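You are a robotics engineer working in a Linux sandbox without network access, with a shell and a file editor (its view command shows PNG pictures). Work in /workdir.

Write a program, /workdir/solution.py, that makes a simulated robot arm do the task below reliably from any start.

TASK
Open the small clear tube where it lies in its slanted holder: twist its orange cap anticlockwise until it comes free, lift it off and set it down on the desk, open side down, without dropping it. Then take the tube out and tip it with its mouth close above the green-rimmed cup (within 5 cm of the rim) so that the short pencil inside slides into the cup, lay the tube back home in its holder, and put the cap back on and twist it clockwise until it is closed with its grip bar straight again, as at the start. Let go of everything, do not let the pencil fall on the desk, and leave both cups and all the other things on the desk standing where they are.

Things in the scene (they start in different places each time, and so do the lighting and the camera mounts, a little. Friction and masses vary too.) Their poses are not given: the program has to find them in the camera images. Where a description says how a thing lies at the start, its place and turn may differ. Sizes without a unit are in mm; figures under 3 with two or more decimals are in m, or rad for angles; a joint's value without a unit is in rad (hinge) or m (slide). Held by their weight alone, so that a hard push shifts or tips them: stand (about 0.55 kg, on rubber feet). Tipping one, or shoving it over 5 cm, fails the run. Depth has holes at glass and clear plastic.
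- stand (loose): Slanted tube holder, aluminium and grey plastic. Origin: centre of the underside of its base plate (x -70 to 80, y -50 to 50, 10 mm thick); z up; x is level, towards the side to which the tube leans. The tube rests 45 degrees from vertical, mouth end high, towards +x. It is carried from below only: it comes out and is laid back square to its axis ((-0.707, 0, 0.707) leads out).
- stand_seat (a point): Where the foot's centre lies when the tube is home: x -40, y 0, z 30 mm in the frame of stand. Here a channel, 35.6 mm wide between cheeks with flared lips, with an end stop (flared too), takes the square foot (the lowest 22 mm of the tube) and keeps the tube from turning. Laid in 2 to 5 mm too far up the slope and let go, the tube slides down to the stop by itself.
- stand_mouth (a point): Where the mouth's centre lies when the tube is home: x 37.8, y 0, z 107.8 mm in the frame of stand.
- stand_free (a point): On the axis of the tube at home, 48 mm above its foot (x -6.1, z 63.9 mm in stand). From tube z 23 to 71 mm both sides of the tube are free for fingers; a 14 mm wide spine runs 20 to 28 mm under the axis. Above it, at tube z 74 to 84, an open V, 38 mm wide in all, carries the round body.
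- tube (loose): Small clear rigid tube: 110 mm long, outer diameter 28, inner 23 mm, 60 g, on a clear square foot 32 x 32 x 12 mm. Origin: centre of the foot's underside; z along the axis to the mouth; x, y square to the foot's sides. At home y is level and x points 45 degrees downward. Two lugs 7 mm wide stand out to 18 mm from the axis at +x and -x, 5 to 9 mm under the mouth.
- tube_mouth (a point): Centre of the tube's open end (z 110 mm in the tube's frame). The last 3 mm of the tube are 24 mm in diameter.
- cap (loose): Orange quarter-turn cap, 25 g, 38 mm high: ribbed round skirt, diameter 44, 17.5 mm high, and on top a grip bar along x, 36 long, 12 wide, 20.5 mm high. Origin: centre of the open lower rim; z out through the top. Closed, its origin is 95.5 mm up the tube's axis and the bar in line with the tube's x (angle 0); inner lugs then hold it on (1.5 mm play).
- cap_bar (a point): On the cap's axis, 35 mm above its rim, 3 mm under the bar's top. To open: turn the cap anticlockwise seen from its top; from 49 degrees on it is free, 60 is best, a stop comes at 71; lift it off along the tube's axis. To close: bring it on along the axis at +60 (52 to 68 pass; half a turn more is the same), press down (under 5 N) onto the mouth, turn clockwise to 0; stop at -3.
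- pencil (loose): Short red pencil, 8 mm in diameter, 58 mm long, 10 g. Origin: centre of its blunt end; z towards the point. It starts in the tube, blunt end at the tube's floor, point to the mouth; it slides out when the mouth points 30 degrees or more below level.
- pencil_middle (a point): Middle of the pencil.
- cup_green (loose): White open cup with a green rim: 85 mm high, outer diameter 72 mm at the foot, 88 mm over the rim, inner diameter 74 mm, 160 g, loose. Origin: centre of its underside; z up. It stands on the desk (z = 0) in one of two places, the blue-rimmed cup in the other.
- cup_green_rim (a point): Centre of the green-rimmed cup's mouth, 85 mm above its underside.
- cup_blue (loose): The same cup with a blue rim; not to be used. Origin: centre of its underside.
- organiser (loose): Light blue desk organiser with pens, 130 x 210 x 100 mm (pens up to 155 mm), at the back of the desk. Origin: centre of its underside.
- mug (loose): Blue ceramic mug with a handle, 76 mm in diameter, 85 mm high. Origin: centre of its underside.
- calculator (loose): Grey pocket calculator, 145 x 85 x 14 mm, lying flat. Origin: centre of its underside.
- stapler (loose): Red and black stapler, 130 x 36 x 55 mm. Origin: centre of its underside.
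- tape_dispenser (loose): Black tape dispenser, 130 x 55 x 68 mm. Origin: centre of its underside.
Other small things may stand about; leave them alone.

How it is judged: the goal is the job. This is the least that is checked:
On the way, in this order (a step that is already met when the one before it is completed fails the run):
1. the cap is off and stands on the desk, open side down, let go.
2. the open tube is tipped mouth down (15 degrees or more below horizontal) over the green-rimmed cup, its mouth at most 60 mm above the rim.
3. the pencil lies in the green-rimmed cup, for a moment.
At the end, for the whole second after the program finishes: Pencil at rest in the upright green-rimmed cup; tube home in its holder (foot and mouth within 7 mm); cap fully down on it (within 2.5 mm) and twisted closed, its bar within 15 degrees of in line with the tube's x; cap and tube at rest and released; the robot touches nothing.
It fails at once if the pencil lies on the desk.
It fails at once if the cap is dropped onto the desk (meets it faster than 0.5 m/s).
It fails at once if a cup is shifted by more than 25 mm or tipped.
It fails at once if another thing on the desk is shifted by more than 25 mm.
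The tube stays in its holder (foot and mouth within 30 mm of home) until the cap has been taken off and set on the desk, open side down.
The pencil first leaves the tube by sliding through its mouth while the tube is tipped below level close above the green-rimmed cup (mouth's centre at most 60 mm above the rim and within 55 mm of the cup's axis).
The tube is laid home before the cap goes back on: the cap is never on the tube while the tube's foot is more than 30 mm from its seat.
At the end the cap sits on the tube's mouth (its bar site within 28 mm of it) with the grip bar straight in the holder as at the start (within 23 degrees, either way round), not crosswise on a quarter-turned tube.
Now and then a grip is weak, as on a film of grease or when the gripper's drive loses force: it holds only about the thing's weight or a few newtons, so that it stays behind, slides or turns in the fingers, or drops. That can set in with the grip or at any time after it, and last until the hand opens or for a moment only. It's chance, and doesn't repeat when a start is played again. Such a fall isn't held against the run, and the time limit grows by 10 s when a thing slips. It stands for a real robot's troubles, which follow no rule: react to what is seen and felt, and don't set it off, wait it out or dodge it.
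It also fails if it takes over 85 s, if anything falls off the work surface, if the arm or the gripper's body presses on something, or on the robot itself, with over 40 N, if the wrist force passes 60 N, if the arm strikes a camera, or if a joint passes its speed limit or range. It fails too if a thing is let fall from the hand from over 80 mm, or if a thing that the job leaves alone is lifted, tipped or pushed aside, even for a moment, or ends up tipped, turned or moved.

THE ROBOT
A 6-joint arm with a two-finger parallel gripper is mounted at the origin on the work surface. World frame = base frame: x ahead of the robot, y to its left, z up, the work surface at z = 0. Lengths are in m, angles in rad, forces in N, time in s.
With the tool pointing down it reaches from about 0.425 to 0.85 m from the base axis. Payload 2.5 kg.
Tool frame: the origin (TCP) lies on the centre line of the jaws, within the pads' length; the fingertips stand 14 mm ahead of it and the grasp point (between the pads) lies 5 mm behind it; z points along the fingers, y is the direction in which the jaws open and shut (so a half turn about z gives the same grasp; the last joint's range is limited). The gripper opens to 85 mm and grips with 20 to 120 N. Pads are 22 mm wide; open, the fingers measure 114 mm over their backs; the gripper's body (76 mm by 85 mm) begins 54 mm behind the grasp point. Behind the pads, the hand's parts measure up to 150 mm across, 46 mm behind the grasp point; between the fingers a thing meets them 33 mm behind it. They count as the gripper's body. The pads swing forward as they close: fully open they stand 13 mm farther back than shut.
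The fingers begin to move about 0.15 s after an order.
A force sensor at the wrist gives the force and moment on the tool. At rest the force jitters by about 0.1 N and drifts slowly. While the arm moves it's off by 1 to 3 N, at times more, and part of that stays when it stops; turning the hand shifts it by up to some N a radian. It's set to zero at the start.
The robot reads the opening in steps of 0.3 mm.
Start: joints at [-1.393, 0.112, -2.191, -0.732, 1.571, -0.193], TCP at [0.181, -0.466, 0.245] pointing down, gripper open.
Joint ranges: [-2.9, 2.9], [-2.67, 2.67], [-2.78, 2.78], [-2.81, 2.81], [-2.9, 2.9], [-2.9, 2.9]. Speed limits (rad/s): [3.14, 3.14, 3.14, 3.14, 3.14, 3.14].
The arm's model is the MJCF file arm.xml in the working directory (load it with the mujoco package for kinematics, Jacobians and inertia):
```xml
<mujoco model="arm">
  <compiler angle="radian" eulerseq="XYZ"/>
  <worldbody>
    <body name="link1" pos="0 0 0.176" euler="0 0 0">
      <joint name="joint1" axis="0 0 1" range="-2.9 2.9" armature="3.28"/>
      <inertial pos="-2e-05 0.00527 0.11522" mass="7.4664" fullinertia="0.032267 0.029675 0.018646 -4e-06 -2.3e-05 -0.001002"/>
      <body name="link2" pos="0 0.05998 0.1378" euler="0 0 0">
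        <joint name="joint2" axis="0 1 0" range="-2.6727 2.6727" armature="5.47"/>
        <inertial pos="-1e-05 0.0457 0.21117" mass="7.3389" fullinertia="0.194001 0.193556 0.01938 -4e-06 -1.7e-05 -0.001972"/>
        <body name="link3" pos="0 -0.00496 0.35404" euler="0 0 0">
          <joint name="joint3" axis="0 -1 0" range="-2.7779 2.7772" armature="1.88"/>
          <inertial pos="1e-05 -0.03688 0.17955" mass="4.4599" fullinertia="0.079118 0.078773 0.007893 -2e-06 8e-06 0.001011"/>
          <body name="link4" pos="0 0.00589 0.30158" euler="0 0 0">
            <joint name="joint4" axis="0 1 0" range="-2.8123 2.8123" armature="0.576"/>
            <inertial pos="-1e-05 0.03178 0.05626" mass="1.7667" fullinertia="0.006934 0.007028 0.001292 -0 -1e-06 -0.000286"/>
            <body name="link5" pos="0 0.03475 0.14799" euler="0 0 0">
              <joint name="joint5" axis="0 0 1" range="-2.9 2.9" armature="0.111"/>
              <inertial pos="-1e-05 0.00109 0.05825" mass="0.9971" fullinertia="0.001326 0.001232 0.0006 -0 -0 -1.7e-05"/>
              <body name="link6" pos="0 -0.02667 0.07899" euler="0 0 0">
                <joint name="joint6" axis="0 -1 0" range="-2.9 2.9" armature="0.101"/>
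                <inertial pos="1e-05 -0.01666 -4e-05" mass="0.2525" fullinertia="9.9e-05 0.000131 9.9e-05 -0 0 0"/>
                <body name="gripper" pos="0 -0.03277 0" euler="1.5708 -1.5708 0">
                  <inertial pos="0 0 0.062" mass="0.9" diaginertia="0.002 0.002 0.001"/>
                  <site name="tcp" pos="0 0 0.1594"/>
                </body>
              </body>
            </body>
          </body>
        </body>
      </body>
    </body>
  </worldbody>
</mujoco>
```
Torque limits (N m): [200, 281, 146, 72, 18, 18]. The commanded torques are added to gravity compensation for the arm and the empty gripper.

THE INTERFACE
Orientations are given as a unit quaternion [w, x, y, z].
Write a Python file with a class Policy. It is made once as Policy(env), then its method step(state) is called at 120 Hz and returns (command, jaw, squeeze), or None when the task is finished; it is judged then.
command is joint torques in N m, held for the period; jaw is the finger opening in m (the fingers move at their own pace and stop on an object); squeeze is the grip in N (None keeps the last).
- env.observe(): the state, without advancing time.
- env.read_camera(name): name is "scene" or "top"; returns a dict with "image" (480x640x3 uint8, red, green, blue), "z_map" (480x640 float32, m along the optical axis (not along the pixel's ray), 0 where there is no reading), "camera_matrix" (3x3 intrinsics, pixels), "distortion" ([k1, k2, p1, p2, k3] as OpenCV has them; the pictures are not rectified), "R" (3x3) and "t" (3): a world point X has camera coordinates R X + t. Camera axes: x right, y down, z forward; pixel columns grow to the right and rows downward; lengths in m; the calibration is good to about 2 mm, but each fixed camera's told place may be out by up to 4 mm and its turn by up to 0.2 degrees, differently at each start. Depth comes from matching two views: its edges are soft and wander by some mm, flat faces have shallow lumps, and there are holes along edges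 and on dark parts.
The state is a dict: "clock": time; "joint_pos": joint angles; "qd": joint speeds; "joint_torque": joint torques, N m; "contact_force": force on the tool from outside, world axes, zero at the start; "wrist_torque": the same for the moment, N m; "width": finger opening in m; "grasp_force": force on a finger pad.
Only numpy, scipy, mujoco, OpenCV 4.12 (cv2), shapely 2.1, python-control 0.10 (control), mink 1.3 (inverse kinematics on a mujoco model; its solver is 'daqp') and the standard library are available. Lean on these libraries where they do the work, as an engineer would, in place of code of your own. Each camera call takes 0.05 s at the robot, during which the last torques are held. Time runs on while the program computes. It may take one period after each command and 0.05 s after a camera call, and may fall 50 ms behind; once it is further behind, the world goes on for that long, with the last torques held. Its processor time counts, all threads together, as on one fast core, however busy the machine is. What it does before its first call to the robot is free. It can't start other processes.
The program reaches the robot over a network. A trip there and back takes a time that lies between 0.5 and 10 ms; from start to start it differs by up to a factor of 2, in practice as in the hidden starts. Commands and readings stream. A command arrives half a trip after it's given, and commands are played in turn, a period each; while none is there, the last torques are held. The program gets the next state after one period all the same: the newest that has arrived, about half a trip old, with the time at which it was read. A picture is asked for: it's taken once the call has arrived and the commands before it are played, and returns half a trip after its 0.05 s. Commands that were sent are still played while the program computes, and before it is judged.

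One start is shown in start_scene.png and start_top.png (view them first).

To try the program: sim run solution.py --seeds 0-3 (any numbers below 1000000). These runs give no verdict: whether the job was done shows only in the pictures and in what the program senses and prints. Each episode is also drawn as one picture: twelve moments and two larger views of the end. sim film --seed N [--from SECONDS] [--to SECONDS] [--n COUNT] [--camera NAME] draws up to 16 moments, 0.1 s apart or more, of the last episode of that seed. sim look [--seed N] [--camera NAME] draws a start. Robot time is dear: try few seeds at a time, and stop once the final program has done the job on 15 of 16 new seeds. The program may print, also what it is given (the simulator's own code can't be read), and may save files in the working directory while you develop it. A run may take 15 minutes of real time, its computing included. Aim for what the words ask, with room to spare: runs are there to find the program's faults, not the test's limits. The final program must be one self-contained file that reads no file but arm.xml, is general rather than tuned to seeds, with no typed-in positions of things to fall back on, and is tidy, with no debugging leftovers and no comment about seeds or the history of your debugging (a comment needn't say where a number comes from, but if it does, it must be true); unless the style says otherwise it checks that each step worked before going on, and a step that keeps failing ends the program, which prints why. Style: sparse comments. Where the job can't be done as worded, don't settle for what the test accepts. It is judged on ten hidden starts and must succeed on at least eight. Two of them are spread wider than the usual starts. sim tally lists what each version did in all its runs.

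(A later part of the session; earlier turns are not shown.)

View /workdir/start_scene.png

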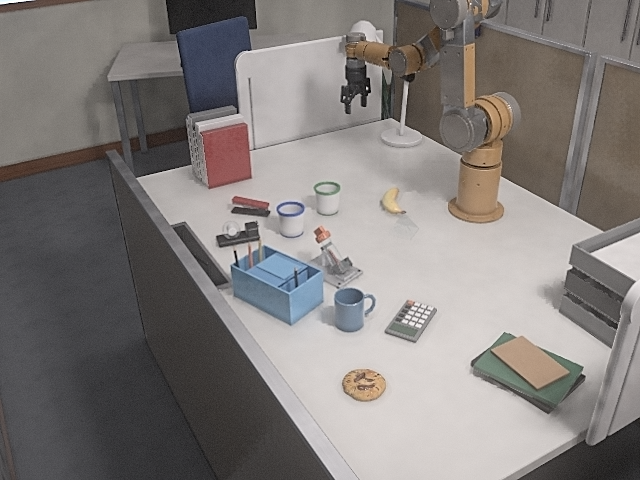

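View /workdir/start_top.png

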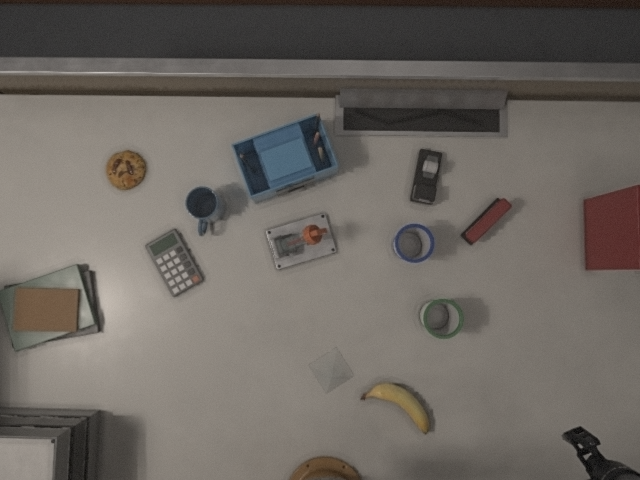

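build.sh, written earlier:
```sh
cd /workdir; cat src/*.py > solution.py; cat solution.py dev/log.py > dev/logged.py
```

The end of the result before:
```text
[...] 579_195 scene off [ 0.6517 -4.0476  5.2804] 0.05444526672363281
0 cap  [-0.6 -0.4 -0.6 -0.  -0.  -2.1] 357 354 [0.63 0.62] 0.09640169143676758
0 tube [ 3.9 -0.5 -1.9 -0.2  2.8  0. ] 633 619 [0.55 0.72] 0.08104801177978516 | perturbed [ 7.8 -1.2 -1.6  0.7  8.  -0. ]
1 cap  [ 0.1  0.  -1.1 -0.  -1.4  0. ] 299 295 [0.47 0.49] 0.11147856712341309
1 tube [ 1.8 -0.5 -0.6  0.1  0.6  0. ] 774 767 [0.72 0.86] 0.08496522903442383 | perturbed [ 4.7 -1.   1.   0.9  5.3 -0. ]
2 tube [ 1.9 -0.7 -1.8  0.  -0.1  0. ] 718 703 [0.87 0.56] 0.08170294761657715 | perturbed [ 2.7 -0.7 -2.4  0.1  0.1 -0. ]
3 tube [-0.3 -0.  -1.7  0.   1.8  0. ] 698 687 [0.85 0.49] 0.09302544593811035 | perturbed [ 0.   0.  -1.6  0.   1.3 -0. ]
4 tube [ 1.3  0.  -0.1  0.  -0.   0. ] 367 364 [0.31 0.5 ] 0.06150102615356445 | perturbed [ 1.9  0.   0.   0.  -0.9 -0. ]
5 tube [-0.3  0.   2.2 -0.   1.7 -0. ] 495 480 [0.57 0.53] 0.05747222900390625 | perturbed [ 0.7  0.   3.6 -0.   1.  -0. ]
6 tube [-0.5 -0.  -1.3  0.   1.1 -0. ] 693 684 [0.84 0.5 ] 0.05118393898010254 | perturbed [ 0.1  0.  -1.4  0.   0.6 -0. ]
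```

```bash
cd /workdir; python - <<'E'
s=open('src/a_base.py').read()
s=s.replace('''def shift(''','''class Setback(Exception):
    """A step went wrong; the hand may open and the step be tried again."""


def shift(''',1)
s=s.replace('''TUBE_IN_STAND =''','''def placed(pose, spheres):
    return np.c_[apply(pose, spheres[:, :3]), spheres[:, 3]]


def resting(pose, parts):
    """The same pose, raised or lowered until the thing just touches the desk."""
    return shift(z=-apply(pose, np.vstack(parts))[:, 2].min()) @ pose


def deviation(a, b, middle):
    """Distance between a thing's middles in two poses, and the angle between its axes."""
    return np.linalg.norm(((a - b) @ middle)[:3, 3]), np.arccos(np.clip(a[:3, 2] @ b[:3, 2], -1, 1))


TUBE_IN_STAND =''',1)
s=s.replace("import cv2\n","import cv2\n").replace("from scipy.spatial.transform import Rotation, Slerp","from scipy.spatial.transform import Rotation")
s=s.replace("import numpy as np\n","import numpy as np\nfrom numpy.linalg import inv, norm\n").replace("np.linalg.norm","norm")
s=s.replace("SKIRT_HEIGHT = 0.0175\n","SKIRT_HEIGHT = 0.0175\nSKIRT_WIDTH = 0.044\n")
open('src/a_base.py','w').write(s)

s=open('src/b_vision.py').read()
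s=s.replace("np.linalg.inv","inv").replace("np.linalg.norm","norm")
s=s.replace('''    """Averaged frames of one camera; `offset` is how far its told place is out."""

    def __init__(self, frames, offset):
        first = frames[0]''','''    """Averaged frames of one camera."""

    def __init__(self, frames, camera):
        first, self.camera = frames[0], camera''')
s=s.replace('''class View:''','''class Camera:
    """What is learnt about a camera: the error of its told place, and look-alikes that are always in view."""

    def __init__(self):
        self.offset = np.zeros(3)
        self.other_glass = self.other_orange = np.zeros((480, 640), bool)

    def memorise(self, view, tube):
        ours = np.zeros((480, 640), np.uint8)
        extent = apply(tube, box(0.028, 0.028, -0.008, 0.142))
        cv2.fillConvexPoly(ours, cv2.convexHull(view.project(extent).astype(np.int32)), 1)
        self.other_glass, self.other_orange = (
            cv2.dilate(mask.astype(np.uint8), np.ones((5, 5))) > ours for mask in (view.glass, view.orange > 0.05))


class View:''')
s=s.replace('''self.eye = -self.R.T @ first["t"] + offset''','''self.told_eye = -self.R.T @ first["t"]''')
s=s.replace('''        self.known_glass = False
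''','''
    @property
    def eye(self):
        return self.told_eye + self.camera.offset
''')
s=s.replace("    def glass(self):","    @cached_property\n    def glass(self):")
s=s.replace('''        evidence = np.where(self.screens(point) | (self.holes > 0.9) | self.known_glass, 0.0, -1.0)
        return np.where(self.glass() & ~np.asarray(self.known_glass), 1.0, evidence)''','''        evidence = np.where(self.screens(point) | (self.holes > 0.9), 0.0, -1.0)
        return np.where(self.glass & ~self.camera.other_glass, 1.0, evidence)''')
s=s.replace('''        return np.where(covered, np.maximum(evidence, 0), evidence)''','''        return np.where(covered, np.maximum(evidence, 0), evidence) * ~self.camera.other_orange''')
a=s.index("def find_stand");b=s.index("def find_cup")
s=s[:a]+'''def find_cap(views, on_tube):
    """Pose of the cap wherever it is: on the tube, or lying any way up."""
    top = views[0]
    for mask, centre in blobs((top.orange > 0.07) & ~top.camera.other_orange, 110, 900):
        depths = top.depth[mask & (top.depth > 0)]
        height = (top.eye + top.rays(centre)[0] * np.median(depths))[2] if depths.size else 1
        if height > 0.16:
            continue
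        if height > 0.08:
            guesses = [on_tube @ turn("z", a) for a in np.arange(-60, 91, 30) * DEG]
        else:
            guesses = []
            for tilt, roll in ((0, 0), (101, 0), (128, 90), (180, 0)):
                for yaw in np.arange(0, 360 if tilt % 180 else 180, 20) * DEG:
                    pose = resting(turn("z", yaw) @ turn("y", tilt * DEG) @ turn("z", roll * DEG), CAP_PARTS)
                    middle = (pose @ CAP_MIDDLE)[:3, 3]
                    guesses.append(shift(*(top.at_height(centre, middle[2])[0] - middle)) @ pose)
        outline = cap_outline(views, guesses[0])
        pose = outline.search(guesses)
        if outline.agreement(pose)[0] > 0.35:
            return pose
    return None


def find_tube(views):
    """Pose of the tube wherever it is: lying, leaning or standing."""
    top, best = views[0], None
    for mask, centre in blobs(top.glass & ~top.camera.other_glass, 110, 1500):
        along = np.linalg.eigh(np.cov(np.argwhere(mask).T[::-1]))[1][:, 1]
        ends = top.at_height([centre, centre + along], 0)
        yaw, guesses = heading(ends[1] - ends[0]), []
        for tilt, raised in ((90, 0), (90, 0.012), (75, 0), (75, 0.012), (55, 0.012), (45, 0.025), (0, 0)):
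            for swing in (0, 180) if tilt else (0, 22, 45, 68):
                for roll in (0, 90):
                    pose = turn("z", yaw + swing * DEG) @ turn("y", tilt * DEG) @ turn("z", roll * DEG)
                    pose = shift(z=raised) @ resting(pose, TUBE_PARTS)
                    middle = (pose @ TUBE_MIDDLE)[:3, 3]
                    guesses.append(shift(*(top.at_height(centre, middle[2])[0] - middle)) @ pose)
        outline = tube_outline(views, guesses[0])
        pose = outline.search(guesses)
        if outline.agreement(pose)[0] > 0.55 and (best is None or outline.score(pose) > best[1]):
            best = pose, outline.score(pose)
    return best and best[0]


def fit_screws(top, origins):
    """Best holder pose near these (x, y, yaw), by its four dark corner screws, and their contrast."""
    grey = np.log(top.image.mean(2) + 5)
    dots = np.clip(cv2.GaussianBlur(grey, (0, 0), 2) - cv2.GaussianBlur(grey, (0, 0), 0.9), -0.3, 0.5)

    def cost(poses):
        x, y, yaw = poses.T[..., None]
        sx, sy, sz = SCREWS.T
        px, py = x + np.cos(yaw) * sx - np.sin(yaw) * sy, y + np.sin(yaw) * sx + np.cos(yaw) * sy
        return -top.sample(dots, np.stack([px, py, sz + 0 * px], -1), order=2).mean(-1)

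    (x, y, yaw), value = refine(lambda p: cost(p[None])[0], origins[cost(origins).argmin()], [0.001, 0.001, 0.01])
    return shift(x, y) @ turn("z", yaw), -value


def find_stand(top):
    """Pose of the holder, from the screws around a raised orange patch."""
    cap = (TUBE_IN_STAND @ CAP_ON_TUBE @ CAP_MIDDLE)[:3, 3]
    found = []
    for mask, centre in blobs(top.orange > 0.08, 120, 900):
        depths = top.depth[mask & (top.depth > 0)]
        if depths.size and abs((top.eye + top.rays(centre)[0] * np.median(depths))[2] - cap[2]) < 0.04:
            x, y, _ = top.at_height(centre, cap[2])[0]
            steps = np.arange(-4, 5) * 0.002
            dx, dy, yaw = grid(steps, steps, np.arange(-180, 180, 1.5) * DEG).T
            found.append(fit_screws(top, np.c_[x + dx - cap[0] * np.cos(yaw), y + dy - cap[0] * np.sin(yaw), yaw]))
    pose, contrast = max(found, key=lambda f: f[1], default=(None, 0))
    if contrast < 0.12:
        raise Failure("the holder with the capped tube is not to be seen")
    return pose


def track_stand(top, stand):
    """The holder's pose again, if it has plainly moved."""
    steps = np.arange(-10, 11) * 0.002
    around = grid(steps, steps, np.arange(-12, 13, 1.5) * DEG) + [*stand[:2, 3], heading(stand[:, 0])]
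    pose, contrast = fit_screws(top, around)
    moved = norm(apply(pose, SCREWS) - apply(stand, SCREWS), axis=1).max()
    return pose if contrast > 0.16 and moved > 0.002 else stand


def redness(view, points):
    """Mean of the reddest tenth of these points."""
    values = np.sort(view.sample(view.red(), points))
    return values[-max(len(values) // 10, 1):].mean()


'''+s[b:]
s=s.replace('''        self.things = cKDTree(np.r_[points[raised], pens])
''','''
        # Thin rims read too low, so whatever stands tall is taken to be at least as high as a cup.
        tops = points[raised]
        low = (tops[:, 2] > 0.045) & (tops[:, 2] < CUP_HEIGHT)
        tops[low] = top.at_height(np.c_[u, v][raised][low], CUP_HEIGHT)
        tops = np.r_[tops, pens]
        self.things = cKDTree(np.vstack([tops[tops[:, 2] > d] - d * UP for d in np.arange(0, 0.16, 0.025)]))
''')
s=s.replace('''    def gap(self, centres, radii):
        """Smallest distance between these spheres and the things on the desk."""
        distances = self.things.query(centres, distance_upper_bound=0.09)[0]
        return min((distances - radii).min(), 0.035)
''','''    def gaps(self, spheres):
        return self.things.query(spheres[..., :3], distance_upper_bound=0.09)[0] - spheres[..., 3]
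''')
open('src/b_vision.py','w').write(s)

s=open('src/c_arm.py').read()
s=s.replace("        self.friction = self.COULOMB.copy()\n","")
a=s.index("        learning =");b=s.index("        sliding =");s=s[:a]+s[b:]
s=s.replace("self.friction *","self.COULOMB *")
s=s.replace("        self.integral = np.clip(self.integral + error * DT, -0.002, 0.002)\n","        leak = np.where(abs(speed) < 0.002, 8 * DT, 0)\n        self.integral = np.clip((1 - leak) * self.integral + error * DT, -0.002, 0.002)\n")
s=s.replace("joint4 @ [np.cos(q[0]), np.sin(q[0]), 0] - 0.11","joint4 @ [np.cos(q[0]), np.sin(q[0]), 0] - 0.09")
open('src/c_arm.py','w').write(s)
E
cat > src/d_motion.py <<'E'


# ---------------------------------------------------------------- moving and gripping

NOTHING = np.zeros((0, 4))
AMPLE = 0.03
SQUEEZE = 40.0


def fingertip(jaw):
    """How far the fingertips stand ahead of the TCP at this opening."""
    return float(np.interp(jaw, [0, 0.015, 0.03, 0.045, 0.06, 0.085], [0.014, 0.014, 0.0135, 0.0118, 0.0089, 0.001]))


def between(a, b):
    """Straight path from pose a to pose b, as a function of 0..1."""
    rotation = Rotation.from_matrix(a[:3, :3].T @ b[:3, :3]).as_rotvec()

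    def path(s):
        pose = a.copy()
        pose[:3, :3] = a[:3, :3] @ cv2.Rodrigues(s * rotation)[0]
        pose[:3, 3] += s * (b[:3, 3] - a[:3, 3])
        return pose
    return path


class Robot:
    """Motion and gripping primitives; those that take time are generators."""

    def __init__(self, env):
        self.env, self.arm = env, Arm()
        self.state = env.observe()
        self.q = self.state["joint_pos"].copy()
        self.jaw, self.squeeze = 0.085, SQUEEZE
        self.wrenches = deque(maxlen=12)
        self.coasting = False
        self.cameras = {"top": Camera(), "scene": Camera()}
        self.desk, self.obstacles = None, {}
        self.held, self.load = None, NOTHING

    def say(self, text):
        print(f"{self.state['clock']:5.1f} s  {text}")

    def sense(self, state):
        self.state = state
        self.wrenches.append(np.r_[state["contact_force"], state["wrist_torque"]])
        if self.held and self.weak and self.squeeze == SQUEEZE:
            self.say("the grip has slackened: squeezing harder")
            self.squeeze = 100.0

    def command(self):
        torque = np.zeros(6) if self.coasting else self.arm.torque(self.q, self.state)
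        return torque, self.jaw, self.squeeze

    @property
    def hand(self):
        return self.arm.fk(self.q)

    @property
    def width(self):
        return self.state["width"]

    @property
    def weak(self):
        return self.state["grasp_force"] < 0.4 * SQUEEZE

    def wrench(self, count=12):
        return np.mean(list(self.wrenches)[-count:], 0)

    def check_load(self):
        if self.held and self.width < self.held - 0.005:
            raise Setback("the thing has slipped from the fingers")

    def wait(self, seconds):
        for _ in range(round(seconds / DT)):
            yield

    def pause(self):
        """Leave the arm to its joint friction, so that it stands still while the program is busy."""
        if self.arm.history:
            yield from self.wait(0.08)
        self.coasting = True
        yield
        self.coasting = False
        self.arm.rest()

    def look(self, frames=2):
        yield from self.pause()
        return [View([self.env.read_camera(name) for _ in range(frames)], camera)
                for name, camera in self.cameras.items()]

    def gaps(self, poses, jaw, load=NOTHING, ignore=()):
        """Clearance of arm and load in each hand pose; -1 throughout if one is out of reach."""
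        try:
            shapes = [self.arm.shape(self.arm.ik(pose), jaw) for pose in poses]
        except Unreachable:
            return np.full(len(poses), -1.0)
        spheres = np.array([np.r_[body, placed(pose, load)] for pose, (body, _) in zip(poses, shapes)])
        gaps = self.desk.gaps(spheres)
        for name, other in self.obstacles.items():
            if name not in ignore:
                apart = norm(spheres[..., None, :3] - other[:, :3], axis=-1) - other[:, 3]
                gaps = np.minimum(gaps, apart.min(-1) - spheres[..., 3])
        return np.minimum(gaps.min(1), [min(fixed, AMPLE) for _, fixed in shapes])

    def gap(self, *args, **options):
        return self.gaps(*args, **options).min()

    def follow(self, path, speed=0.2, least=0.35, limit=25.0):
        """Run along a path of hand poses; stops and returns False if the force changes by over `limit`."""
        poses = np.array([path(s) for s in np.linspace(0, 1, 9)])
        joints = 8 * abs(np.diff([self.arm.ik(p) for p in poses], axis=0)).max()
        length = norm(np.diff(poses[:, :3, 3], axis=0), axis=1).sum()
        duration = max(least, 1.875 * length / speed, 1.875 * joints / 1.9,
                       np.sqrt(5.8 * joints / 5), np.sqrt(5.8 * length / 1.5))
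        steps, zero = int(duration / DT), self.wrench()
        for i in range(1, steps + 1):
            self.q = self.arm.ik(path(ease(i / steps)))
            yield
            if norm((self.wrench(2) - zero)[:3]) > limit or (self.held and self.width < self.held - 0.005):
                yield from self.brake()
                self.check_load()
                return False
        return True

    def brake(self):
        velocity = self.arm.history[-1] - self.arm.history[-2]
        for share in np.linspace(1, 0, 2 + int(abs(velocity).max() / DT ** 2 / 8))[1:]:
            self.q = self.q + share * velocity
            yield

    def line(self, goal, **options):
        return (yield from self.follow(between(self.hand, goal), **options))

    def approach(self, goal, speed=0.1):
        """Bring the open fingers around a thing."""
        if not (yield from self.line(goal, speed=speed, limit=6)):
            raise Setback("the fingers met something on the way in")

    def route(self, goal):
        """Joint-space path, arched as far as needed to clear everything; and the clearance it lacks."""
        start, jaw = self.hand, max(self.jaw, self.width)
        q0, q1 = self.q, self.arm.ik(goal)
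        end_gaps = self.gaps([start, goal], jaw, self.load)
        outward = (start + goal)[:3, 3] * [1, 1, 0]
        outward /= norm(outward)
        shares = (1 - np.cos(np.linspace(0, np.pi, 20)[1:-1])) / 2
        best = None
        for out, up in ((0, 0), (0, 3), (3, 2), (0, 6), (6, 5), (0, 10), (7, 11), (0, 16), (8, 20)):
            def path(s, arch=0.01 * (out * outward + up * UP)):
                return shift(*(arch * np.sin(np.pi * s))) @ self.arm.fk(q0 + s * (q1 - q0))
            poses = np.array([path(s) for s in shares])
            from_ends = norm(poses[:, None, :3, 3] - [start[:3, 3], goal[:3, 3]], axis=-1)
            wanted = np.minimum((end_gaps - 0.002 + 0.25 * from_ends).min(1), 0.022)
            lack = (wanted - self.gaps(poses, jaw, self.load)).max()
            if best is None or lack < best[1] - 0.001:
                best = path, lack
            if lack <= 0:
                break
        return best

    def travel(self, goal):
        yield from self.pause()
        path, lack = self.route(goal)
        if lack > 0.025:
            raise Unreachable("there is no free way for the arm")
        if not (yield from self.follow(path, speed=0.6, limit=30)):
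            raise Failure("the arm has run into something")

    def probe(self, direction, distance, speed=0.014, force=2.0):
        """Advance until something pushes back; returns the distance covered."""
        yield from self.wait(0.15)
        start, zero, covered, pace = self.hand, self.wrench(), 0.0, 0.0
        while covered < distance:
            pace = min(speed, pace + 0.15 * DT)
            covered += pace * DT
            self.q = self.arm.ik(shift(*(covered * direction)) @ start)
            yield
            self.check_load()
            if (zero - self.wrench(2))[:3] @ direction > force:
                covered = (self.arm.fk(self.state["joint_pos"]) - start)[:3, 3] @ direction
                self.q = self.arm.ik(shift(*(covered * direction)) @ start)
                self.arm.rest()
                break
        yield
        return covered

    def set_jaw(self, jaw):
        """Move the fingers and wait until they stand still."""
        self.jaw = jaw
        widths = deque(maxlen=8)
        yield from self.wait(0.17)
        for _ in range(150):
            widths.append(self.width)
            if len(widths) == widths.maxlen and np.ptp(widths) < 0.0004:
                return
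            yield

    def release(self, jaw):
        self.held, self.load, self.squeeze = None, NOTHING, SQUEEZE
        yield from self.set_jaw(jaw)

    def centre_on(self, size):
        """Close slowly; if one pad meets the thing early, move over. Returns that move."""
        start, zero = self.hand, self.wrench()
        while self.state["grasp_force"] < 0.01 and self.width > size - 0.001:
            zero = self.wrench()
            self.jaw = max(self.jaw - 0.028 * DT, 0)
            yield
        offset = max(self.width - size, 0) / 2
        yield from self.wait(0.05)
        offset *= -np.sign((self.wrench(6) - zero)[3:] @ start[:3, 0]) * (offset > 0.0002)
        yield from self.line(start @ shift(y=offset), least=0.2)
        return offset * start[:3, 1]

    def grip(self, size):
        """Close on a supported thing, afresh if the grip is weak."""
        for _ in range(3):
            if self.jaw > 0:
                yield from self.set_jaw(0)
            if not self.weak and abs(self.width - size) < 0.003:
                self.held = size
                return
            if not self.weak or self.width < size - 0.005:
                raise Setback(f"the fingers closed to {self.width * 1e3:.0f} mm instead of {size * 1e3:.0f}")
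            self.say("weak grip: gripping again")
            yield from self.release(max(size, self.width) + 0.016)
        raise Setback("the grip stays weak")
E
cat > src/e_task.py <<'E'


# ---------------------------------------------------------------- the job

CAP_FREE = 61 * DEG
CAP_JAW, TUBE_JAW, SKIRT_JAW = 0.032, 0.048, 0.064
TIP_CLEARANCE = 0.0025
HOVER = shift(x=-0.055, z=0.0035)
CAP_SPHERES = np.array([[0, 0, 0.014, 0.025]])
TUBE_SPHERES = np.array([[0, 0, 0.008, 0.023], [0, 0, 0.04, 0.017], [0, 0, 0.07, 0.017], [0, 0, 0.098, 0.019]])
STAND_SPHERES = np.array([[-0.034, 0, 0.036, 0.036], [0.021, 0, 0.078, 0.025], [0.02, 0, 0.03, 0.025]])
POUR_START = 12 * DEG


def bar_grip(pitch, flip):
    """Hand pose in the cap's frame, the fingertips just clear of the skirt."""
    height = SKIRT_HEIGHT + TIP_CLEARANCE + 0.011 * abs(np.sin(pitch))
    return shift(z=height) @ turn("y", pitch) @ turn("x", np.pi) @ turn("z", flip) @ shift(z=-fingertip(0))


def tube_grip(pitch, flip, depth=0.005):
    """Hand pose in the tube's frame, at its centre of mass."""
    return shift(z=0.046) @ turn("y", np.pi / 2 + pitch) @ turn("z", flip) @ shift(z=depth)


def pouring(rim, azimuth, elevation):
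    """Tube pose with the mouth over the cup and the foot clear of rim height."""
    height = np.interp(elevation, np.array([-40, -15, 0, 12]) * DEG, [0.024, 0.031, 0.042, 0.058])
    return (shift(*rim) @ turn("z", azimuth) @ shift(-0.012, 0, height)
            @ turn("y", np.pi / 2 - elevation) @ shift(z=-TUBE_LENGTH))


def upright(cap):
    return shift(*(cap @ CAP_MIDDLE)[:2, 3]) @ turn("z", heading(cap[:, 0]))


def best_of(options, complaint):
    """The choice with the highest merit among (merit, choice) pairs."""
    merit, choice = max(options, key=lambda o: o[0], default=(-1, None))
    if merit < -0.03:
        raise Failure(complaint)
    return choice


class Policy(Robot):
    def __init__(self, env):
        super().__init__(env)
        self.script = self.run()
        self.calibrated = self.poured = False
        self.cap_sure = self.roll_sure = True

    def step(self, state):
        self.sense(state)
        try:
            next(self.script)
        except StopIteration:
            return None
        except Failure as failure:
            self.say(f"giving up: {failure}")
            return None
        return self.command()

    def run(self):
        yield from self.survey()
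        yield from self.attempt(self.uncap, "the cap stands on the desk")
        yield from self.attempt(self.empty_tube, "the pencil is in the cup and the tube is home")
        yield from self.attempt(self.recap, "the cap is closed")

    def attempt(self, stage, aim):
        for tries_left in range(4, -1, -1):
            try:
                yield from stage()
                self.say(aim)
                return
            except Setback as setback:
                self.say(setback)
                if not tries_left:
                    yield from self.release(max(self.jaw, self.width + 0.016))
                    raise Failure(f"five tries, and still not so that {aim}") from None
            yield from self.regroup()

    # ------------------------------------------------------------ where things are

    @property
    def home(self):
        return self.stand @ TUBE_IN_STAND

    @property
    def cap_seat(self):
        return self.home @ CAP_ON_TUBE

    @property
    def cap_on_tube(self):
        return deviation(self.cap, self.cap_seat, CAP_MIDDLE)[0] < 0.016

    @property
    def tube_home(self):
        ends = [[0, 0, 0], [0, 0, TUBE_LENGTH]]
        return norm(apply(self.tube, ends) - apply(self.home, ends), axis=1).max() < 0.0065

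    def cap_angle(self, cap):
        angle = heading((inv(self.cap_seat) @ cap)[:, 0])
        return (angle + 60 * DEG) % np.pi - 60 * DEG

    def note(self, **poses):
        """Record where things rest; None for one that is in the hand."""
        for name, pose in poses.items():
            self.obstacles.pop(name, None)
            if pose is not None:
                setattr(self, name, pose)
                spheres = {"stand": STAND_SPHERES, "tube": TUBE_SPHERES, "cap": CAP_SPHERES}[name]
                self.obstacles[name] = placed(pose, spheres)

    def survey(self):
        self.first_views = top, _ = yield from self.look(frames=3)
        self.note(stand=find_stand(top))
        self.note(tube=self.home, cap=self.cap_seat)
        self.cup = find_cup(top)
        self.desk = Desk(top, self.stand, self.hand)
        self.plan_cap_grip()
        self.jaw = CAP_JAW
        self.say(f"holder at {self.stand[:2, 3].round(3)}, {heading(self.stand[:, 0]) / DEG:.0f} degrees; "
                 f"green cup at {self.cup[:2].round(3)}")

    def calibrate(self, correction):
        """Make both cameras agree with where the cap was felt to be."""
        top, scene = self.first_views
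        top.camera.offset = correction
        self.cup = self.cup + correction
        outlines = (cap_outline([scene], self.cap), self.cap), (tube_outline([scene], self.tube), self.tube)
        error, _ = refine(lambda p: -sum(o.score(shift(*(p @ scene.R[:2])) @ pose) for o, pose in outlines),
                          [0, 0], [0.005, 0.005])
        scene.camera.offset = -error @ scene.R[:2]
        for view in self.first_views:
            view.camera.memorise(view, self.tube)
        self.calibrated = True

    def confirm_tube(self, views):
        """Whether the tube is seen to lie at home."""
        outline = tube_outline(views, self.home)
        pose = outline.fit(self.home, "xyzXY")[0]
        distance, angle = deviation(pose, self.home, TUBE_MIDDLE)
        self.say(f"DBG tube {distance*1e3:.1f} {angle/DEG:.1f} {np.round(outline.agreement(pose), 2)} {outline.score(pose)-outline.score(self.home):.0f}")
        as_good = outline.score(self.home) > outline.score(pose) - 30
        return max(outline.agreement(pose)) > 0.4 and (as_good or (distance < 0.0045 and angle < 5 * DEG))

    def confirm_cap(self, views):
        """Whether the cap is seen about where it was left; if so, its pose is brought up to date."""
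        outline = cap_outline(views, self.cap)
        pose = outline.fit(self.cap, "xyzZ" if self.cap_on_tube else "xyZ")[0]
        distance, _ = deviation(pose, self.cap, CAP_MIDDLE)
        angle = abs(heading((inv(self.cap) @ pose)[:, 0]))
        self.say(f"DBG cap {distance*1e3:.1f} {angle/DEG:.1f} {np.round(outline.agreement(pose), 2)} {outline.score(pose)-outline.score(self.cap):.0f}")
        if distance > 0.005 or outline.agreement(pose)[0] < 0.4:
            return False
        if distance > 0.002 or angle > 12 * DEG:
            self.note(cap=pose)
            self.cap_sure = False
        return True

    def back_off(self):
        hand = self.hand
        goals = [hand @ shift(z=-d) for d in (0.055, 0.04, 0.025)] + [shift(z=0.03) @ hand]
        for goal in goals:
            if self.gap([goal], self.jaw, ignore=self.obstacles) > -0.02:
                yield from self.line(goal)
                return

    def park(self, azimuth):
        azimuth = np.clip(azimuth, -1.15, 1.0)
        yield from self.travel(turn("z", azimuth) @ shift(0.48, 0, 0.25) @ turn("x", np.pi))

    def regroup(self):
        """Let go, stand back and find out where holder, tube and cap now are."""
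        yield from self.release(max(self.jaw, (self.held or self.width) + 0.02))
        yield from self.back_off()
        self.cap_sure = False
        self.note(tube=self.tube, cap=self.cap)
        if not self.calibrated:
            yield from self.park(-1.15)
            yield from self.survey()
            return
        here = heading(self.hand[:, 3])
        for azimuth in (None, here - 0.8, here + 0.9):
            if azimuth is not None:
                yield from self.park(azimuth)
            views = yield from self.look()
            if azimuth is None:
                if self.confirm_tube(views) and self.confirm_cap(views):
                    self.note(tube=self.home)
                    return
                continue
            self.note(stand=track_stand(views[0], self.stand))
            tube = self.home if self.confirm_tube(views) else find_tube(views)
            cap = find_cap(views, self.cap_seat)
            if tube is not None and cap is not None:
                self.note(tube=tube, cap=cap)
                self.roll_sure &= deviation(tube, self.home, TUBE_MIDDLE)[0] < 0.008
                self.say(f"tube at {tube[:3, 3].round(3)} along {tube[:3, 2].round(2)}, "
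                         f"cap at {cap[:3, 3].round(3)} along {cap[:3, 2].round(2)}")
                return
        raise Failure(f"the {'tube' if tube is None else 'cap'} is nowhere to be seen")

    # ------------------------------------------------------------ the cap

    def on_cap(self, angle, lift=0.0, aside=0.0):
        return self.cap_seat @ shift(z=lift) @ turn("z", angle) @ shift(x=aside) @ self.cap_grip

    def plan_cap_grip(self, flips=(0, np.pi)):
        """Grip along the axis, or leaning where the elbow would otherwise reach its stop."""
        options = []
        for pitch in np.array([0, 8, -8, 16, -16, 24]) * DEG:
            for flip in flips:
                self.cap_grip = bar_grip(pitch, flip)
                for lift in (0.028, 0.02):
                    poses = [self.on_cap(0, 0.006), self.on_cap(0), self.on_cap(CAP_FREE), self.on_cap(CAP_FREE, lift)]
                    gap = self.gap(poses, CAP_JAW, ignore=self.obstacles)
                    if gap > -1:
                        joints = abs(np.array([self.arm.ik(p) for p in poses])).max(0)
                        margin = min((self.arm.limits - joints).min(), 0.05)
                        merit = min(gap, 0.012) + 0.3 * margin - 0.015 * abs(pitch) + 0.3 * lift - 0.001 * joints[5]
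                        options.append((merit, (pitch, flip, lift)))
        self.cap_pitch, self.cap_flip, self.cap_lift = best_of(options, "the cap is out of the arm's reach")
        self.cap_grip = bar_grip(self.cap_pitch, self.cap_flip)

    def cap_standoff(self, angle):
        """A pose clear of the cap on the tube: up the axis, or along the bar if that is out of reach."""
        for lift, aside in ((0.04, 0), (0.028, 0), (0.008, 0.042), (0.008, -0.042)):
            pose = self.on_cap(angle, lift, aside)
            if self.gap([pose], CAP_JAW, ignore=self.obstacles) > -1:
                return pose
        raise Failure("the hand cannot get at the cap")

    def grip_cap_on_tube(self):
        """Feel for the skirt and for the bar, which also tells the holder's exact place."""
        angle = self.cap_angle(self.cap)
        self.jaw = CAP_JAW
        yield from self.travel(self.cap_standoff(angle))
        above = 0.006 + max((inv(self.cap_seat) @ self.cap)[2, 3], 0)
        yield from self.approach(self.on_cap(angle, above), speed=0.08)
        expected = above + TIP_CLEARANCE + (fingertip(0) - fingertip(self.width)) * np.cos(self.cap_pitch)
        early = expected - (yield from self.probe(-self.home[:3, 2], expected + 0.011))
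        if early < -0.0105:
            raise Setback("the cap is not where it was seen")
        correction = np.zeros(3) if self.calibrated else early * np.sqrt(2) * self.stand[:3, 0]
        self.note(stand=shift(*correction) @ self.stand)
        if not self.calibrated and self.cap_pitch:
            yield from self.line(self.on_cap(angle, 0.003))
            yield from self.pause()
            self.plan_cap_grip([self.cap_flip])
        yield from self.line(self.on_cap(angle))
        if not self.calibrated:
            side = (yield from self.centre_on(BAR_WIDTH)) * [1, 1, 0]
            self.note(stand=shift(*side) @ self.stand)
            self.note(tube=self.home, cap=self.cap_seat)
            self.say(f"DBG touch {early*1414:.1f} {side @ self.stand[:3, 1]*1e3:.1f} pitch {self.cap_pitch/DEG:.0f}")
            yield from self.pause()
            self.calibrate(correction + side)
        yield from self.grip(BAR_WIDTH)
        return angle

    def twist(self, start, end, lift=0.0):
        if not (yield from self.follow(lambda s: self.on_cap(start + s * (end - start), lift),
                                       least=0.3 + 0.7 * abs(end - start), limit=22)):
            raise Setback("the cap does not turn")
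        self.note(cap=self.cap_seat @ turn("z", end))
        yield from self.grip(BAR_WIDTH)

    def take(self, name, grip, spheres):
        self.note(**{name: None})
        self.load = placed(inv(grip), spheres)

    def cap_has_slid(self, views):
        cap = self.hand @ inv(self.cap_grip)
        outline = cap_outline(views, cap)
        pose, score = outline.fit(cap, "xzY")
        distance, angle = deviation(pose, cap, CAP_MIDDLE)
        self.say(f"DBG held cap {distance*1e3:.1f} {angle/DEG:.1f} {np.round(outline.agreement(pose), 2)} {score-outline.score(cap):.0f}")
        self.check_load()
        return (distance > 0.003 or angle > 10 * DEG) and score > outline.score(cap) + 20

    def uncap(self):
        if self.cap_on_tube:
            angle = yield from self.grip_cap_on_tube()
            yield from self.twist(angle, CAP_FREE)
            self.take("cap", self.cap_grip, CAP_SPHERES)
            yield from self.line(self.on_cap(CAP_FREE, self.cap_lift), speed=0.07)
            views = yield from self.look()
            if self.cap_has_slid(views):
                yield from self.probe(-self.home[:3, 2], self.cap_lift, speed=0.025)
                raise Setback("the cap has slid in the fingers")
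            yield from self.set_cap_down(self.cap_grip)
            self.cap_sure = True
            views = yield from self.look()
            if not views[0].hidden(self.cap[:3, 3]) and not self.confirm_cap(views):
                raise Setback("the cap does not stand where it was put")
        else:
            yield from self.tidy_cap()

    def bare_spots(self, near):
        spots = grid(np.arange(0.25, 0.7, 0.015), np.arange(-0.4, 0.5, 0.015))
        reach, room = norm(spots, axis=1), self.desk.room(spots)
        room = np.minimum(room, norm(spots[:, None] - placed(self.tube, TUBE_SPHERES)[:, :2], axis=-1).min(1) - 0.02)
        order = np.argsort(norm(spots - near[:2], axis=1) - 2 * np.minimum(room, 0.075))
        return spots[order[((room > 0.04) & (reach > 0.42) & (reach < 0.7))[order]]][:90:3]

    def set_cap_down(self, grip):
        yield from self.pause()
        held = self.hand @ inv(grip)
        options = []
        for spot in self.bare_spots(held[:3, 3]):
            for swing in (0, -0.6, 0.6, -1.3, 1.3, np.pi):
                cap = shift(*spot) @ turn("z", heading(held[:, 1]) - np.pi / 2 + swing)
                poses = [shift(z=h) @ cap @ g for h in (0, 0.05) for g in (grip, self.cap_grip)]
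                options.append((self.gap(poses, SKIRT_JAW) - 0.002 * abs(swing), cap))
                if options[-1][0] > 0.024:
                    break
            if options[-1][0] > 0.024:
                break
        cap = best_of(options, "there is no room for the cap on the desk")
        yield from self.travel(shift(z=0.03) @ cap @ grip)
        self.note(cap=cap)
        if (yield from self.line(shift(z=0.004) @ cap @ grip, speed=0.06, limit=5)):
            yield from self.probe(-UP, 0.009)
        yield from self.release(CAP_JAW)
        yield from self.line(shift(z=0.045) @ self.hand)

    def cap_picks(self, grips, jaw):
        """(clearance, (cap pose, grip)) for each way of taking the standing cap by its bar."""
        for grip in grips:
            for half_turn in (0, np.pi):
                cap = self.cap @ turn("z", half_turn)
                poses = [shift(z=h) @ cap @ grip for h in (0, 0.045)]
                gap = self.gap(poses, jaw, ignore=["cap"])
                yield min(gap, 0.02) - (gap > -1 and 0.001 * abs(self.arm.ik(poses[0]) - self.q)[5]), (cap, grip)

    def pick_cap(self, cap, grip):
        self.jaw = CAP_JAW
        yield from self.travel(shift(z=0.045) @ cap @ grip)
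        yield from self.approach(cap @ grip)
        yield from self.grip(BAR_WIDTH)
        self.take("cap", grip, CAP_SPHERES)
        yield from self.line(shift(z=0.03) @ cap @ grip, speed=0.12)

    def tidy_cap(self):
        """Get the cap to stand open side down on bare desk, where the hand can take it."""
        if self.cap[2, 2] < 0.8:
            yield from self.right_cap()
        self.note(cap=shift(z=max(self.cap[2, 3], 0) * (self.cap[2, 3] > 0.006)) @ upright(self.cap))
        if self.cap[2, 3] > 0 or max(o[0] for o in self.cap_picks([self.cap_grip], SKIRT_JAW)) < 0.008:
            grips = [bar_grip(pitch * DEG, 0) for pitch in (0, 20, -20, 35, -35)]
            cap, grip = best_of(self.cap_picks(grips, CAP_JAW), "the cap stands out of reach")
            yield from self.pick_cap(cap, grip)
            yield from self.set_cap_down(grip)

    def right_cap(self):
        """Take the fallen cap by its skirt and roll it towards upright with the wrist."""
        tilt = np.arccos(self.cap[2, 2])
        middle = shift(*apply(self.cap, [0, 0, 0.009]))
        bar = heading(self.cap[:, 0])
        options = []
        for azimuth in [heading(self.cap[:, 2])] if tilt < 165 * DEG else bar + np.arange(4) * np.pi / 2:
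            for lean in np.arange(-15, 56, 10) * DEG:
                for flip in (0, np.pi):
                    pose = middle @ turn("z", azimuth) @ turn("y", np.pi + lean) @ turn("z", flip) @ shift(z=-0.005)
                    gap = self.gap([pose, pose @ shift(z=-0.05)], SKIRT_JAW, ignore=["cap"])
                    options.append((min(gap, 0.008) + 0.004 * lean, (pose, azimuth, lean)))
        pick, azimuth, lean = best_of(options, "the fallen cap lies out of reach")
        left = max(tilt - lean - 58 * DEG, 10 * DEG)
        if left > 27 * DEG:
            left = max(left, min(tilt, 101 * DEG))
        rolled = turn("y", left - tilt) @ turn("z", -azimuth) @ inv(middle) @ self.cap
        grip, options = inv(self.cap) @ pick, []
        for spot in self.bare_spots(self.cap[:3, 3])[::3]:
            for yaw in np.arange(0, 360, 30) * DEG:
                cap = resting(shift(*spot) @ turn("z", yaw) @ rolled, CAP_PARTS)
                poses = [cap @ grip, shift(z=0.04) @ cap @ grip, cap @ grip @ shift(z=-0.055)]
                if left > 27 * DEG:
                    poses.append(shift(*spot, 0.022) @ turn("z", yaw) @ turn("y", 235 * DEG) @ turn("z", np.pi * (np.cos(yaw) > 0)))
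                gap = self.gap(poses, SKIRT_JAW, ignore=["cap"])
                if gap > -1:
                    options.append((min(gap, 0.015) - 0.002 * abs(self.arm.ik(poses[0]) - self.arm.ik(pick)).max(), cap))
            if max((o[0] for o in options), default=0) > 0.01:
                break
        cap = best_of(options, "there is no room to stand the cap up")
        self.jaw = SKIRT_JAW
        yield from self.travel(pick @ shift(z=-0.05))
        yield from self.approach(pick)
        yield from self.grip(SKIRT_WIDTH)
        self.take("cap", grip, CAP_SPHERES)
        yield from self.line(shift(z=0.04) @ pick)
        yield from self.travel(shift(z=0.04) @ cap @ grip)
        yield from self.line(shift(z=0.012) @ cap @ grip)
        yield from self.probe(-UP, 0.02, speed=0.02)
        yield from self.release(SKIRT_JAW)
        self.note(cap=upright(cap))
        yield from self.back_off()
        cap = find_cap((yield from self.look()), self.cap_seat)
        if cap is None or cap[2, 2] < 0.8:
            raise Setback("the cap is not upright yet")
        self.note(cap=cap)

    def centre_cap(self):
        """Squeeze the skirt along the bar, so that the cap stands exactly where it is thought to."""
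        options = []
        for side in (-1, 1):
            pose = self.cap @ turn("z", side * np.pi / 2) @ shift(z=0.018) @ turn("x", np.pi)
            gap = self.gap([pose, shift(z=0.045) @ pose], SKIRT_JAW, ignore=["cap"])
            if gap > 0:
                options.append((-0.001 * abs(self.arm.ik(pose) - self.q)[5], pose))
        if options:
            pose = best_of(options, "")
            self.jaw = SKIRT_JAW
            yield from self.travel(shift(z=0.045) @ pose)
            yield from self.approach(pose)
            yield from self.grip(SKIRT_WIDTH)
            yield from self.release(SKIRT_JAW)
            yield from self.line(shift(z=0.045) @ pose)

    def recap(self):
        if self.cap_on_tube:
            angle, lift = (yield from self.grip_cap_on_tube()), 0.0
        else:
            yield from self.bring_tube_home()
            yield from self.tidy_cap()
            if not self.cap_sure:
                yield from self.centre_cap()
            yield from self.pause()
            yield from self.pick_cap(*best_of(self.cap_picks([self.cap_grip], CAP_JAW), "the cap is out of reach"))
            angle, lift = yield from self.put_cap_on()
        yield from self.twist(angle, -1 * DEG, lift)
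        yield from self.release(CAP_JAW)
        yield from self.line(self.on_cap(0, 0.006))
        yield from self.line(self.cap_standoff(0))
        self.note(cap=self.cap_seat)
        for parked in (False, True):
            if parked:
                yield from self.park(heading(self.stand[:, 3]) - 0.8)
            views = yield from self.look(frames=3)
            if self.confirm_cap(views) and self.confirm_tube(views) and abs(self.cap_angle(self.cap)) < 12 * DEG:
                return
        raise Setback("the cap does not sit straight on the tube")

    def put_cap_on(self):
        """Slide the held cap onto the mouth; returns its angle and its height above the seat."""
        axis, angle = self.home[:3, 2], 60 * DEG
        yield from self.travel(self.on_cap(angle, self.cap_lift))
        if not self.cap_has_slid((yield from self.look())):
            for nudge in ((0, 0), (-1.5, 0), (0, 1.5), (0, -1.5)):
                aside = shift(*(self.home[:3, :2] @ nudge / 1000))
                yield from self.line(aside @ self.on_cap(angle, 0.017))
                lift = 0.017 - (yield from self.probe(-axis, 0.023, speed=0.018, force=2.5))
                self.say(f"DBG cap on {lift*1e3:.1f}")
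                if -0.0055 < lift < 0.0025:
                    self.note(cap=self.cap_seat @ turn("z", angle))
                    yield from self.line(self.on_cap(angle, lift + 0.0003), least=0.2)
                    return angle, lift + 0.0003
                if lift < 0:
                    break
            yield from self.line(self.on_cap(angle, self.cap_lift))
        yield from self.set_cap_down(self.cap_grip)
        raise Setback("the cap would not go on")

    # ------------------------------------------------------------ the tube

    def empty_tube(self):
        yield from self.bring_tube_home()
        if not self.poured:
            grip = yield from self.pick_tube()
            grip = yield from self.pour(grip)
            yield from self.lay_tube(grip)
        top, _ = yield from self.look()
        inside = np.vstack([ring(r, z, 24) for r in (0.008, 0.016, 0.022, 0.028) for z in (-0.08, -0.06)])
        self.say(f"DBG cup red {redness(top, self.cup + inside):.3f} before {redness(self.first_views[0], self.cup + inside):.3f} hidden {top.hidden(self.cup)}")
        if not self.poured:
            raise Setback("the pencil is still in the tube")

    def bring_tube_home(self):
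        if not self.tube_home:
            yield from self.lay_tube((yield from self.pick_tube()))
        if not self.roll_sure:
            yield from self.square_tube()

    def plan_tube_grip(self, tubes):
        options = []
        for tube in tubes:
            for pitch in np.array([0, 10, 20, 30, 40] + [-15, -30] * (not self.tube_home)) * DEG:
                for flip in (0, np.pi):
                    tips = apply(tube @ tube_grip(pitch, flip), box(0.011, 0.02, 0, fingertip(TUBE_WIDTH)))
                    grip = tube_grip(pitch, flip, 0.005 - np.clip(0.003 - tips[:, 2].min(), 0, 0.012))
                    poses = [pose @ grip @ shift(z=z) for pose in (tube, self.home) for z in (0, -0.055)]
                    gap = self.gap(poses + [self.home @ HOVER @ grip], TUBE_JAW, ignore=["tube", "stand"])
                    if gap > -1:
                        if not self.tube_home:
                            gap = min(gap, 0.02 + self.gap(poses[:2], TUBE_JAW, ignore=["tube"]))
                        twist = max(abs(self.arm.ik(p)[5]) for p in poses)
                        options.append((min(gap, 0.022) - 0.01 * abs(pitch) - 0.001 * twist, (tube, grip)))
        return best_of(options, "the tube is out of reach")

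    def pick_tube(self):
        """Take the tube from wherever it is; returns the hand's pose in the tube's frame."""
        yield from self.pause()
        at_home, axis = self.tube_home, self.tube[:3, 2]
        if at_home:
            tubes = [self.home]
        elif axis[2] > 0.95:
            tubes = [self.tube @ turn("z", k * np.pi / 2) for k in range(4)]
        else:
            tubes = [shift(*self.tube[:3, 3]) @ turn("z", heading(axis)) @ turn("y", np.arccos(axis[2]))]
        tube, grip = self.plan_tube_grip(tubes)
        self.jaw = TUBE_JAW
        yield from self.travel(tube @ grip @ shift(z=-0.055))
        yield from self.approach(tube @ grip, speed=0.14 if at_home else 0.07)
        if at_home:
            side = yield from self.centre_on(TUBE_WIDTH)
            self.say(f"DBG tube side {side @ self.stand[:3, 1]*1e3:.1f}")
            self.note(stand=shift(*np.clip(side[:2], -0.002, 0.002)) @ self.stand)
            self.note(tube=self.home)
        yield from self.grip(TUBE_WIDTH)
        self.take("tube", grip, TUBE_SPHERES)
        if at_home:
            yield from self.line(self.home @ shift(x=-0.003, z=0.002) @ grip, least=0.25)
            yield from self.line(self.home @ HOVER @ grip, speed=0.14)
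        else:
            yield from self.line(shift(z=0.05) @ self.hand, speed=0.12)
        return grip

    def seen_grip(self, grip, views, slack=1.0):
        """The grip, corrected if the tube is seen to have slid or turned in the fingers."""
        tube = self.hand @ inv(grip)
        outline = tube_outline(views, tube)
        guesses = [tube @ shift(x, 0, z) @ grip @ turn("y", a) @ inv(grip) for x, z, a in
                   grid([0, 0.008], [-0.024, -0.012, 0, 0.012, 0.024], np.arange(-45, 46, 15) * DEG)]
        pose, score = max((outline.fit(g, "xzY", 80) for g in (tube, max(guesses, key=outline.score))),
                          key=lambda result: result[1])
        distance, angle = deviation(pose, tube, TUBE_MIDDLE)
        self.say(f"DBG held tube {distance*1e3:.1f} {angle/DEG:.1f} {np.round(outline.agreement(pose), 2)} {score-outline.score(tube):.0f}")
        self.check_load()
        if (distance > 0.003 * slack or angle > 4 * DEG * slack) and score > outline.score(tube) + 25 * slack:
            self.say(f"the tube has moved in the fingers by {distance * 1e3:.0f} mm and {angle / DEG:.0f} degrees")
            grip = inv(pose) @ self.hand
            self.load = placed(inv(grip), TUBE_SPHERES)
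        return grip

    def plan_pour(self, grip, steepest):
        options = []
        for azimuth in np.arange(-180, 180, 12) * DEG:
            poses = [pouring(self.cup, azimuth, e) @ grip for e in (POUR_START, -15 * DEG, steepest)]
            gap = self.gap(poses, TUBE_WIDTH, self.load[:-1])
            if gap > 0:
                joints = np.array([self.q] + [self.arm.ik(p) for p in poses])
                on_the_way = [self.arm.fk(self.q + s * (joints[1] - self.q)) @ inv(grip) for s in (0.3, 0.5, 0.7, 0.85)]
                if min(tube[2, 2] for tube in on_the_way) > 0.05:
                    options.append((min(gap, 0.018) - 0.004 * abs(np.diff(joints, axis=0)).max(1).sum(), azimuth))
        return best_of(options, "the tube cannot be tipped over the cup")

    def pour(self, grip):
        """Tip the tube over the cup and bring it back above the holder, unless the grip is unsound."""
        for steepest in (-42 * DEG, -54 * DEG):
            views = yield from self.look()
            before = self.pencil_redness(views[0], grip)
            if self.seen_grip(grip, views) is not grip or self.weak:
                break
            azimuth = self.plan_pour(grip, steepest)
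            yield from self.travel(pouring(self.cup, azimuth, POUR_START) @ grip)
            if self.seen_grip(grip, (yield from self.look()), slack=2.5) is not grip or self.weak:
                break

            def tipping(s):
                return pouring(self.cup, azimuth, POUR_START + s * (steepest - POUR_START)) @ grip
            yield from self.follow(tipping, least=1.5)
            yield from self.wait(0.5)
            self.check_load()
            self.poured = True
            yield from self.follow(lambda s: tipping(1 - s))
            yield from self.travel(self.home @ HOVER @ grip)
            after = self.pencil_redness((yield from self.look())[0], grip)
            self.say(f"DBG tube red {before:.3f} {after:.3f}")
            self.poured = after < max(0.6 * before, 0.015)
            if self.poured:
                break
        return grip

    def pencil_redness(self, top, grip):
        return redness(top, apply(self.hand @ inv(grip), grid([0.004, 0.008], [-0.003, 0, 0.003], np.arange(0.016, 0.07, 0.003))))

    def lay_tube(self, grip):
        for extra in (0, 0.004, -0.002):
            for _ in range(3):
                if norm(self.hand - self.home @ HOVER @ grip) > 1e-3:
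                    yield from self.travel(self.home @ HOVER @ grip)
                grip, before = self.seen_grip(grip, (yield from self.look())), grip
                if grip is before:
                    break
            above = self.home @ shift(x=-0.02, z=HOVER[2, 3] + extra) @ grip
            if (yield from self.line(above, speed=0.09, limit=5)):
                short = 0.02 - (yield from self.probe(self.home[:3, 0], 0.028, speed=0.022))
                self.say(f"DBG tube short {short*1e3:.1f}")
                if short < 0.007:
                    break
            self.say("the tube does not go into the holder")
            yield from self.line(self.home @ HOVER @ grip)
        else:
            yield from self.probe(self.home[:3, 0], 0.06, speed=0.03)
        yield from self.release(TUBE_JAW)
        self.note(tube=self.home)
        yield from self.back_off()
        if not self.confirm_tube((yield from self.look())):
            raise Setback("the tube is not home")

    def square_tube(self):
        """Feel whether the lugs point sideways after a fall, and if so give the tube a quarter turn."""
        def pose(angle, up=0.0, out=0.0, flip=0.0):
            return self.home @ shift(x=-out, z=0.109 + up) @ turn("z", angle) @ turn("x", np.pi) @ turn("z", flip)

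        options = []
        for flip in (0, np.pi):
            for end in (-np.pi / 2, np.pi / 2):
                poses = [pose(a, u, o, flip) for a in (0, end) for u, o in ((0, 0), (0.026, 0), (0.004, 0.032))]
                options.append((self.gap(poses, 0.055, ignore=self.obstacles), (flip, end)))
        flip, end = best_of(options, "the tube's mouth is out of reach")
        self.jaw = 0.055
        yield from self.travel(pose(0, 0.026, 0, flip))
        yield from self.approach(pose(0, 0, 0, flip))
        yield from self.set_jaw(0)
        if self.width > 0.032:
            self.say("the tube lies a quarter turn off")
            yield from self.grip(0.036)
            for waypoint in ((0, 0.004, 0.032), (end, 0.004, 0.032), (end, 0.003, 0.012)):
                yield from self.line(pose(*waypoint, flip), speed=0.1)
            yield from self.probe(self.home[:3, 0], 0.015, speed=0.02)
        yield from self.release(0.055)
        yield from self.line(self.hand @ shift(z=-0.022))
        self.roll_sure = True
E
python - <<'E'
s=open('/workdir/dev/log.py').read()
s=s.replace("s.o._put('pic', (n, s.o.state, f, {k: v.copy() for k, v in s.o.offsets.items()})); return f","s.o._pic(n, f); return f")
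s=s.replace("    def say(s, t):","""    def _pic(s, n, f):
        s._k = getattr(s, '_k', 0) + 1; fn = s._name.replace('data/tmp_', 'data/p/') + str(s._k)
        _pk.dump(f, open(fn, 'wb')); s._put('pic', (n, s.state, fn, {k: v.offset.copy() for k, v in s.cameras.items()}))
    def say(s, t):
        t = str(t)""").replace("        else: print('friction', s.arm.friction.round(2))\n","")
open('/workdir/dev/log.py','w').write(s)
s=open('/workdir/dev/rd.py').read()
s=s.replace("[2].append(f)","[2].append(pickle.load(open(f,'rb')) if isinstance(f,str) else f)").replace("    off=D['pic'][-1][3]\n","    off={k:Camera() for k in('top','scene')}\n    for k in off:off[k].offset=D['pic'][-1][3][k]\n")
open('/workdir/dev/rd.py','w').write(s)
E
mkdir -p data/p; sh build.sh; df -h . | tail -1; sim run dev/logged.py --seeds 1
```

```text
/dev/vda        252G  3.0G   79G   4% /
seed 1: ran (41.58 s)
  peaks (forces smoothed over 0.04 s; joint_speed as a share of its limit): {'wrist_N': 4.48, 'joint_speed': 0.57}
  printed:
      0.0 s  holder at [0.407 0.249], -54 degrees; green cup at [ 0.547 -0.331]
    log 407_248
      5.4 s  DBG touch 7.8 -1.9 pitch 0
      7.7 s  DBG held cap 1.1 2.1 [0.4 0.3] 3
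     11.8 s  the cap stands on the desk
     16.1 s  DBG tube side -0.5
     17.3 s  DBG held tube 0.1 1.1 [0.84 0.65] 2
     19.8 s  DBG held tube 1.0 2.0 [0.21 0.74] 2
     25.4 s  DBG tube red 0.007 0.000
     25.6 s  DBG held tube 0.3 0.7 [0.85 0.65] 2
     27.6 s  DBG tube short 0.5
     28.7 s  DBG tube 0.1 0.4 [0.9  0.66] 0
     28.9 s  DBG cup red 0.000 before 0.000 hidden False
     28.9 s  the pencil is in the cup and the tube is home
     32.8 s  the grip has slackened: squeezing harder
     34.9 s  DBG held cap 0.3 4.5 [0.41 0.27] 4
     36.8 s  DBG cap on -2.3
     38.1 s  weak grip: gripping again
     40.0 s  DBG cap 0.3 0.0 [0.6 0.6] 1
     40.0 s  DBG tube 1.7 0.6 [0.55 0.48] 6
     40.0 s  the cap is closed
seed 1 drawn, picture: /workdir/pics/film_17_1.png
1 run
```

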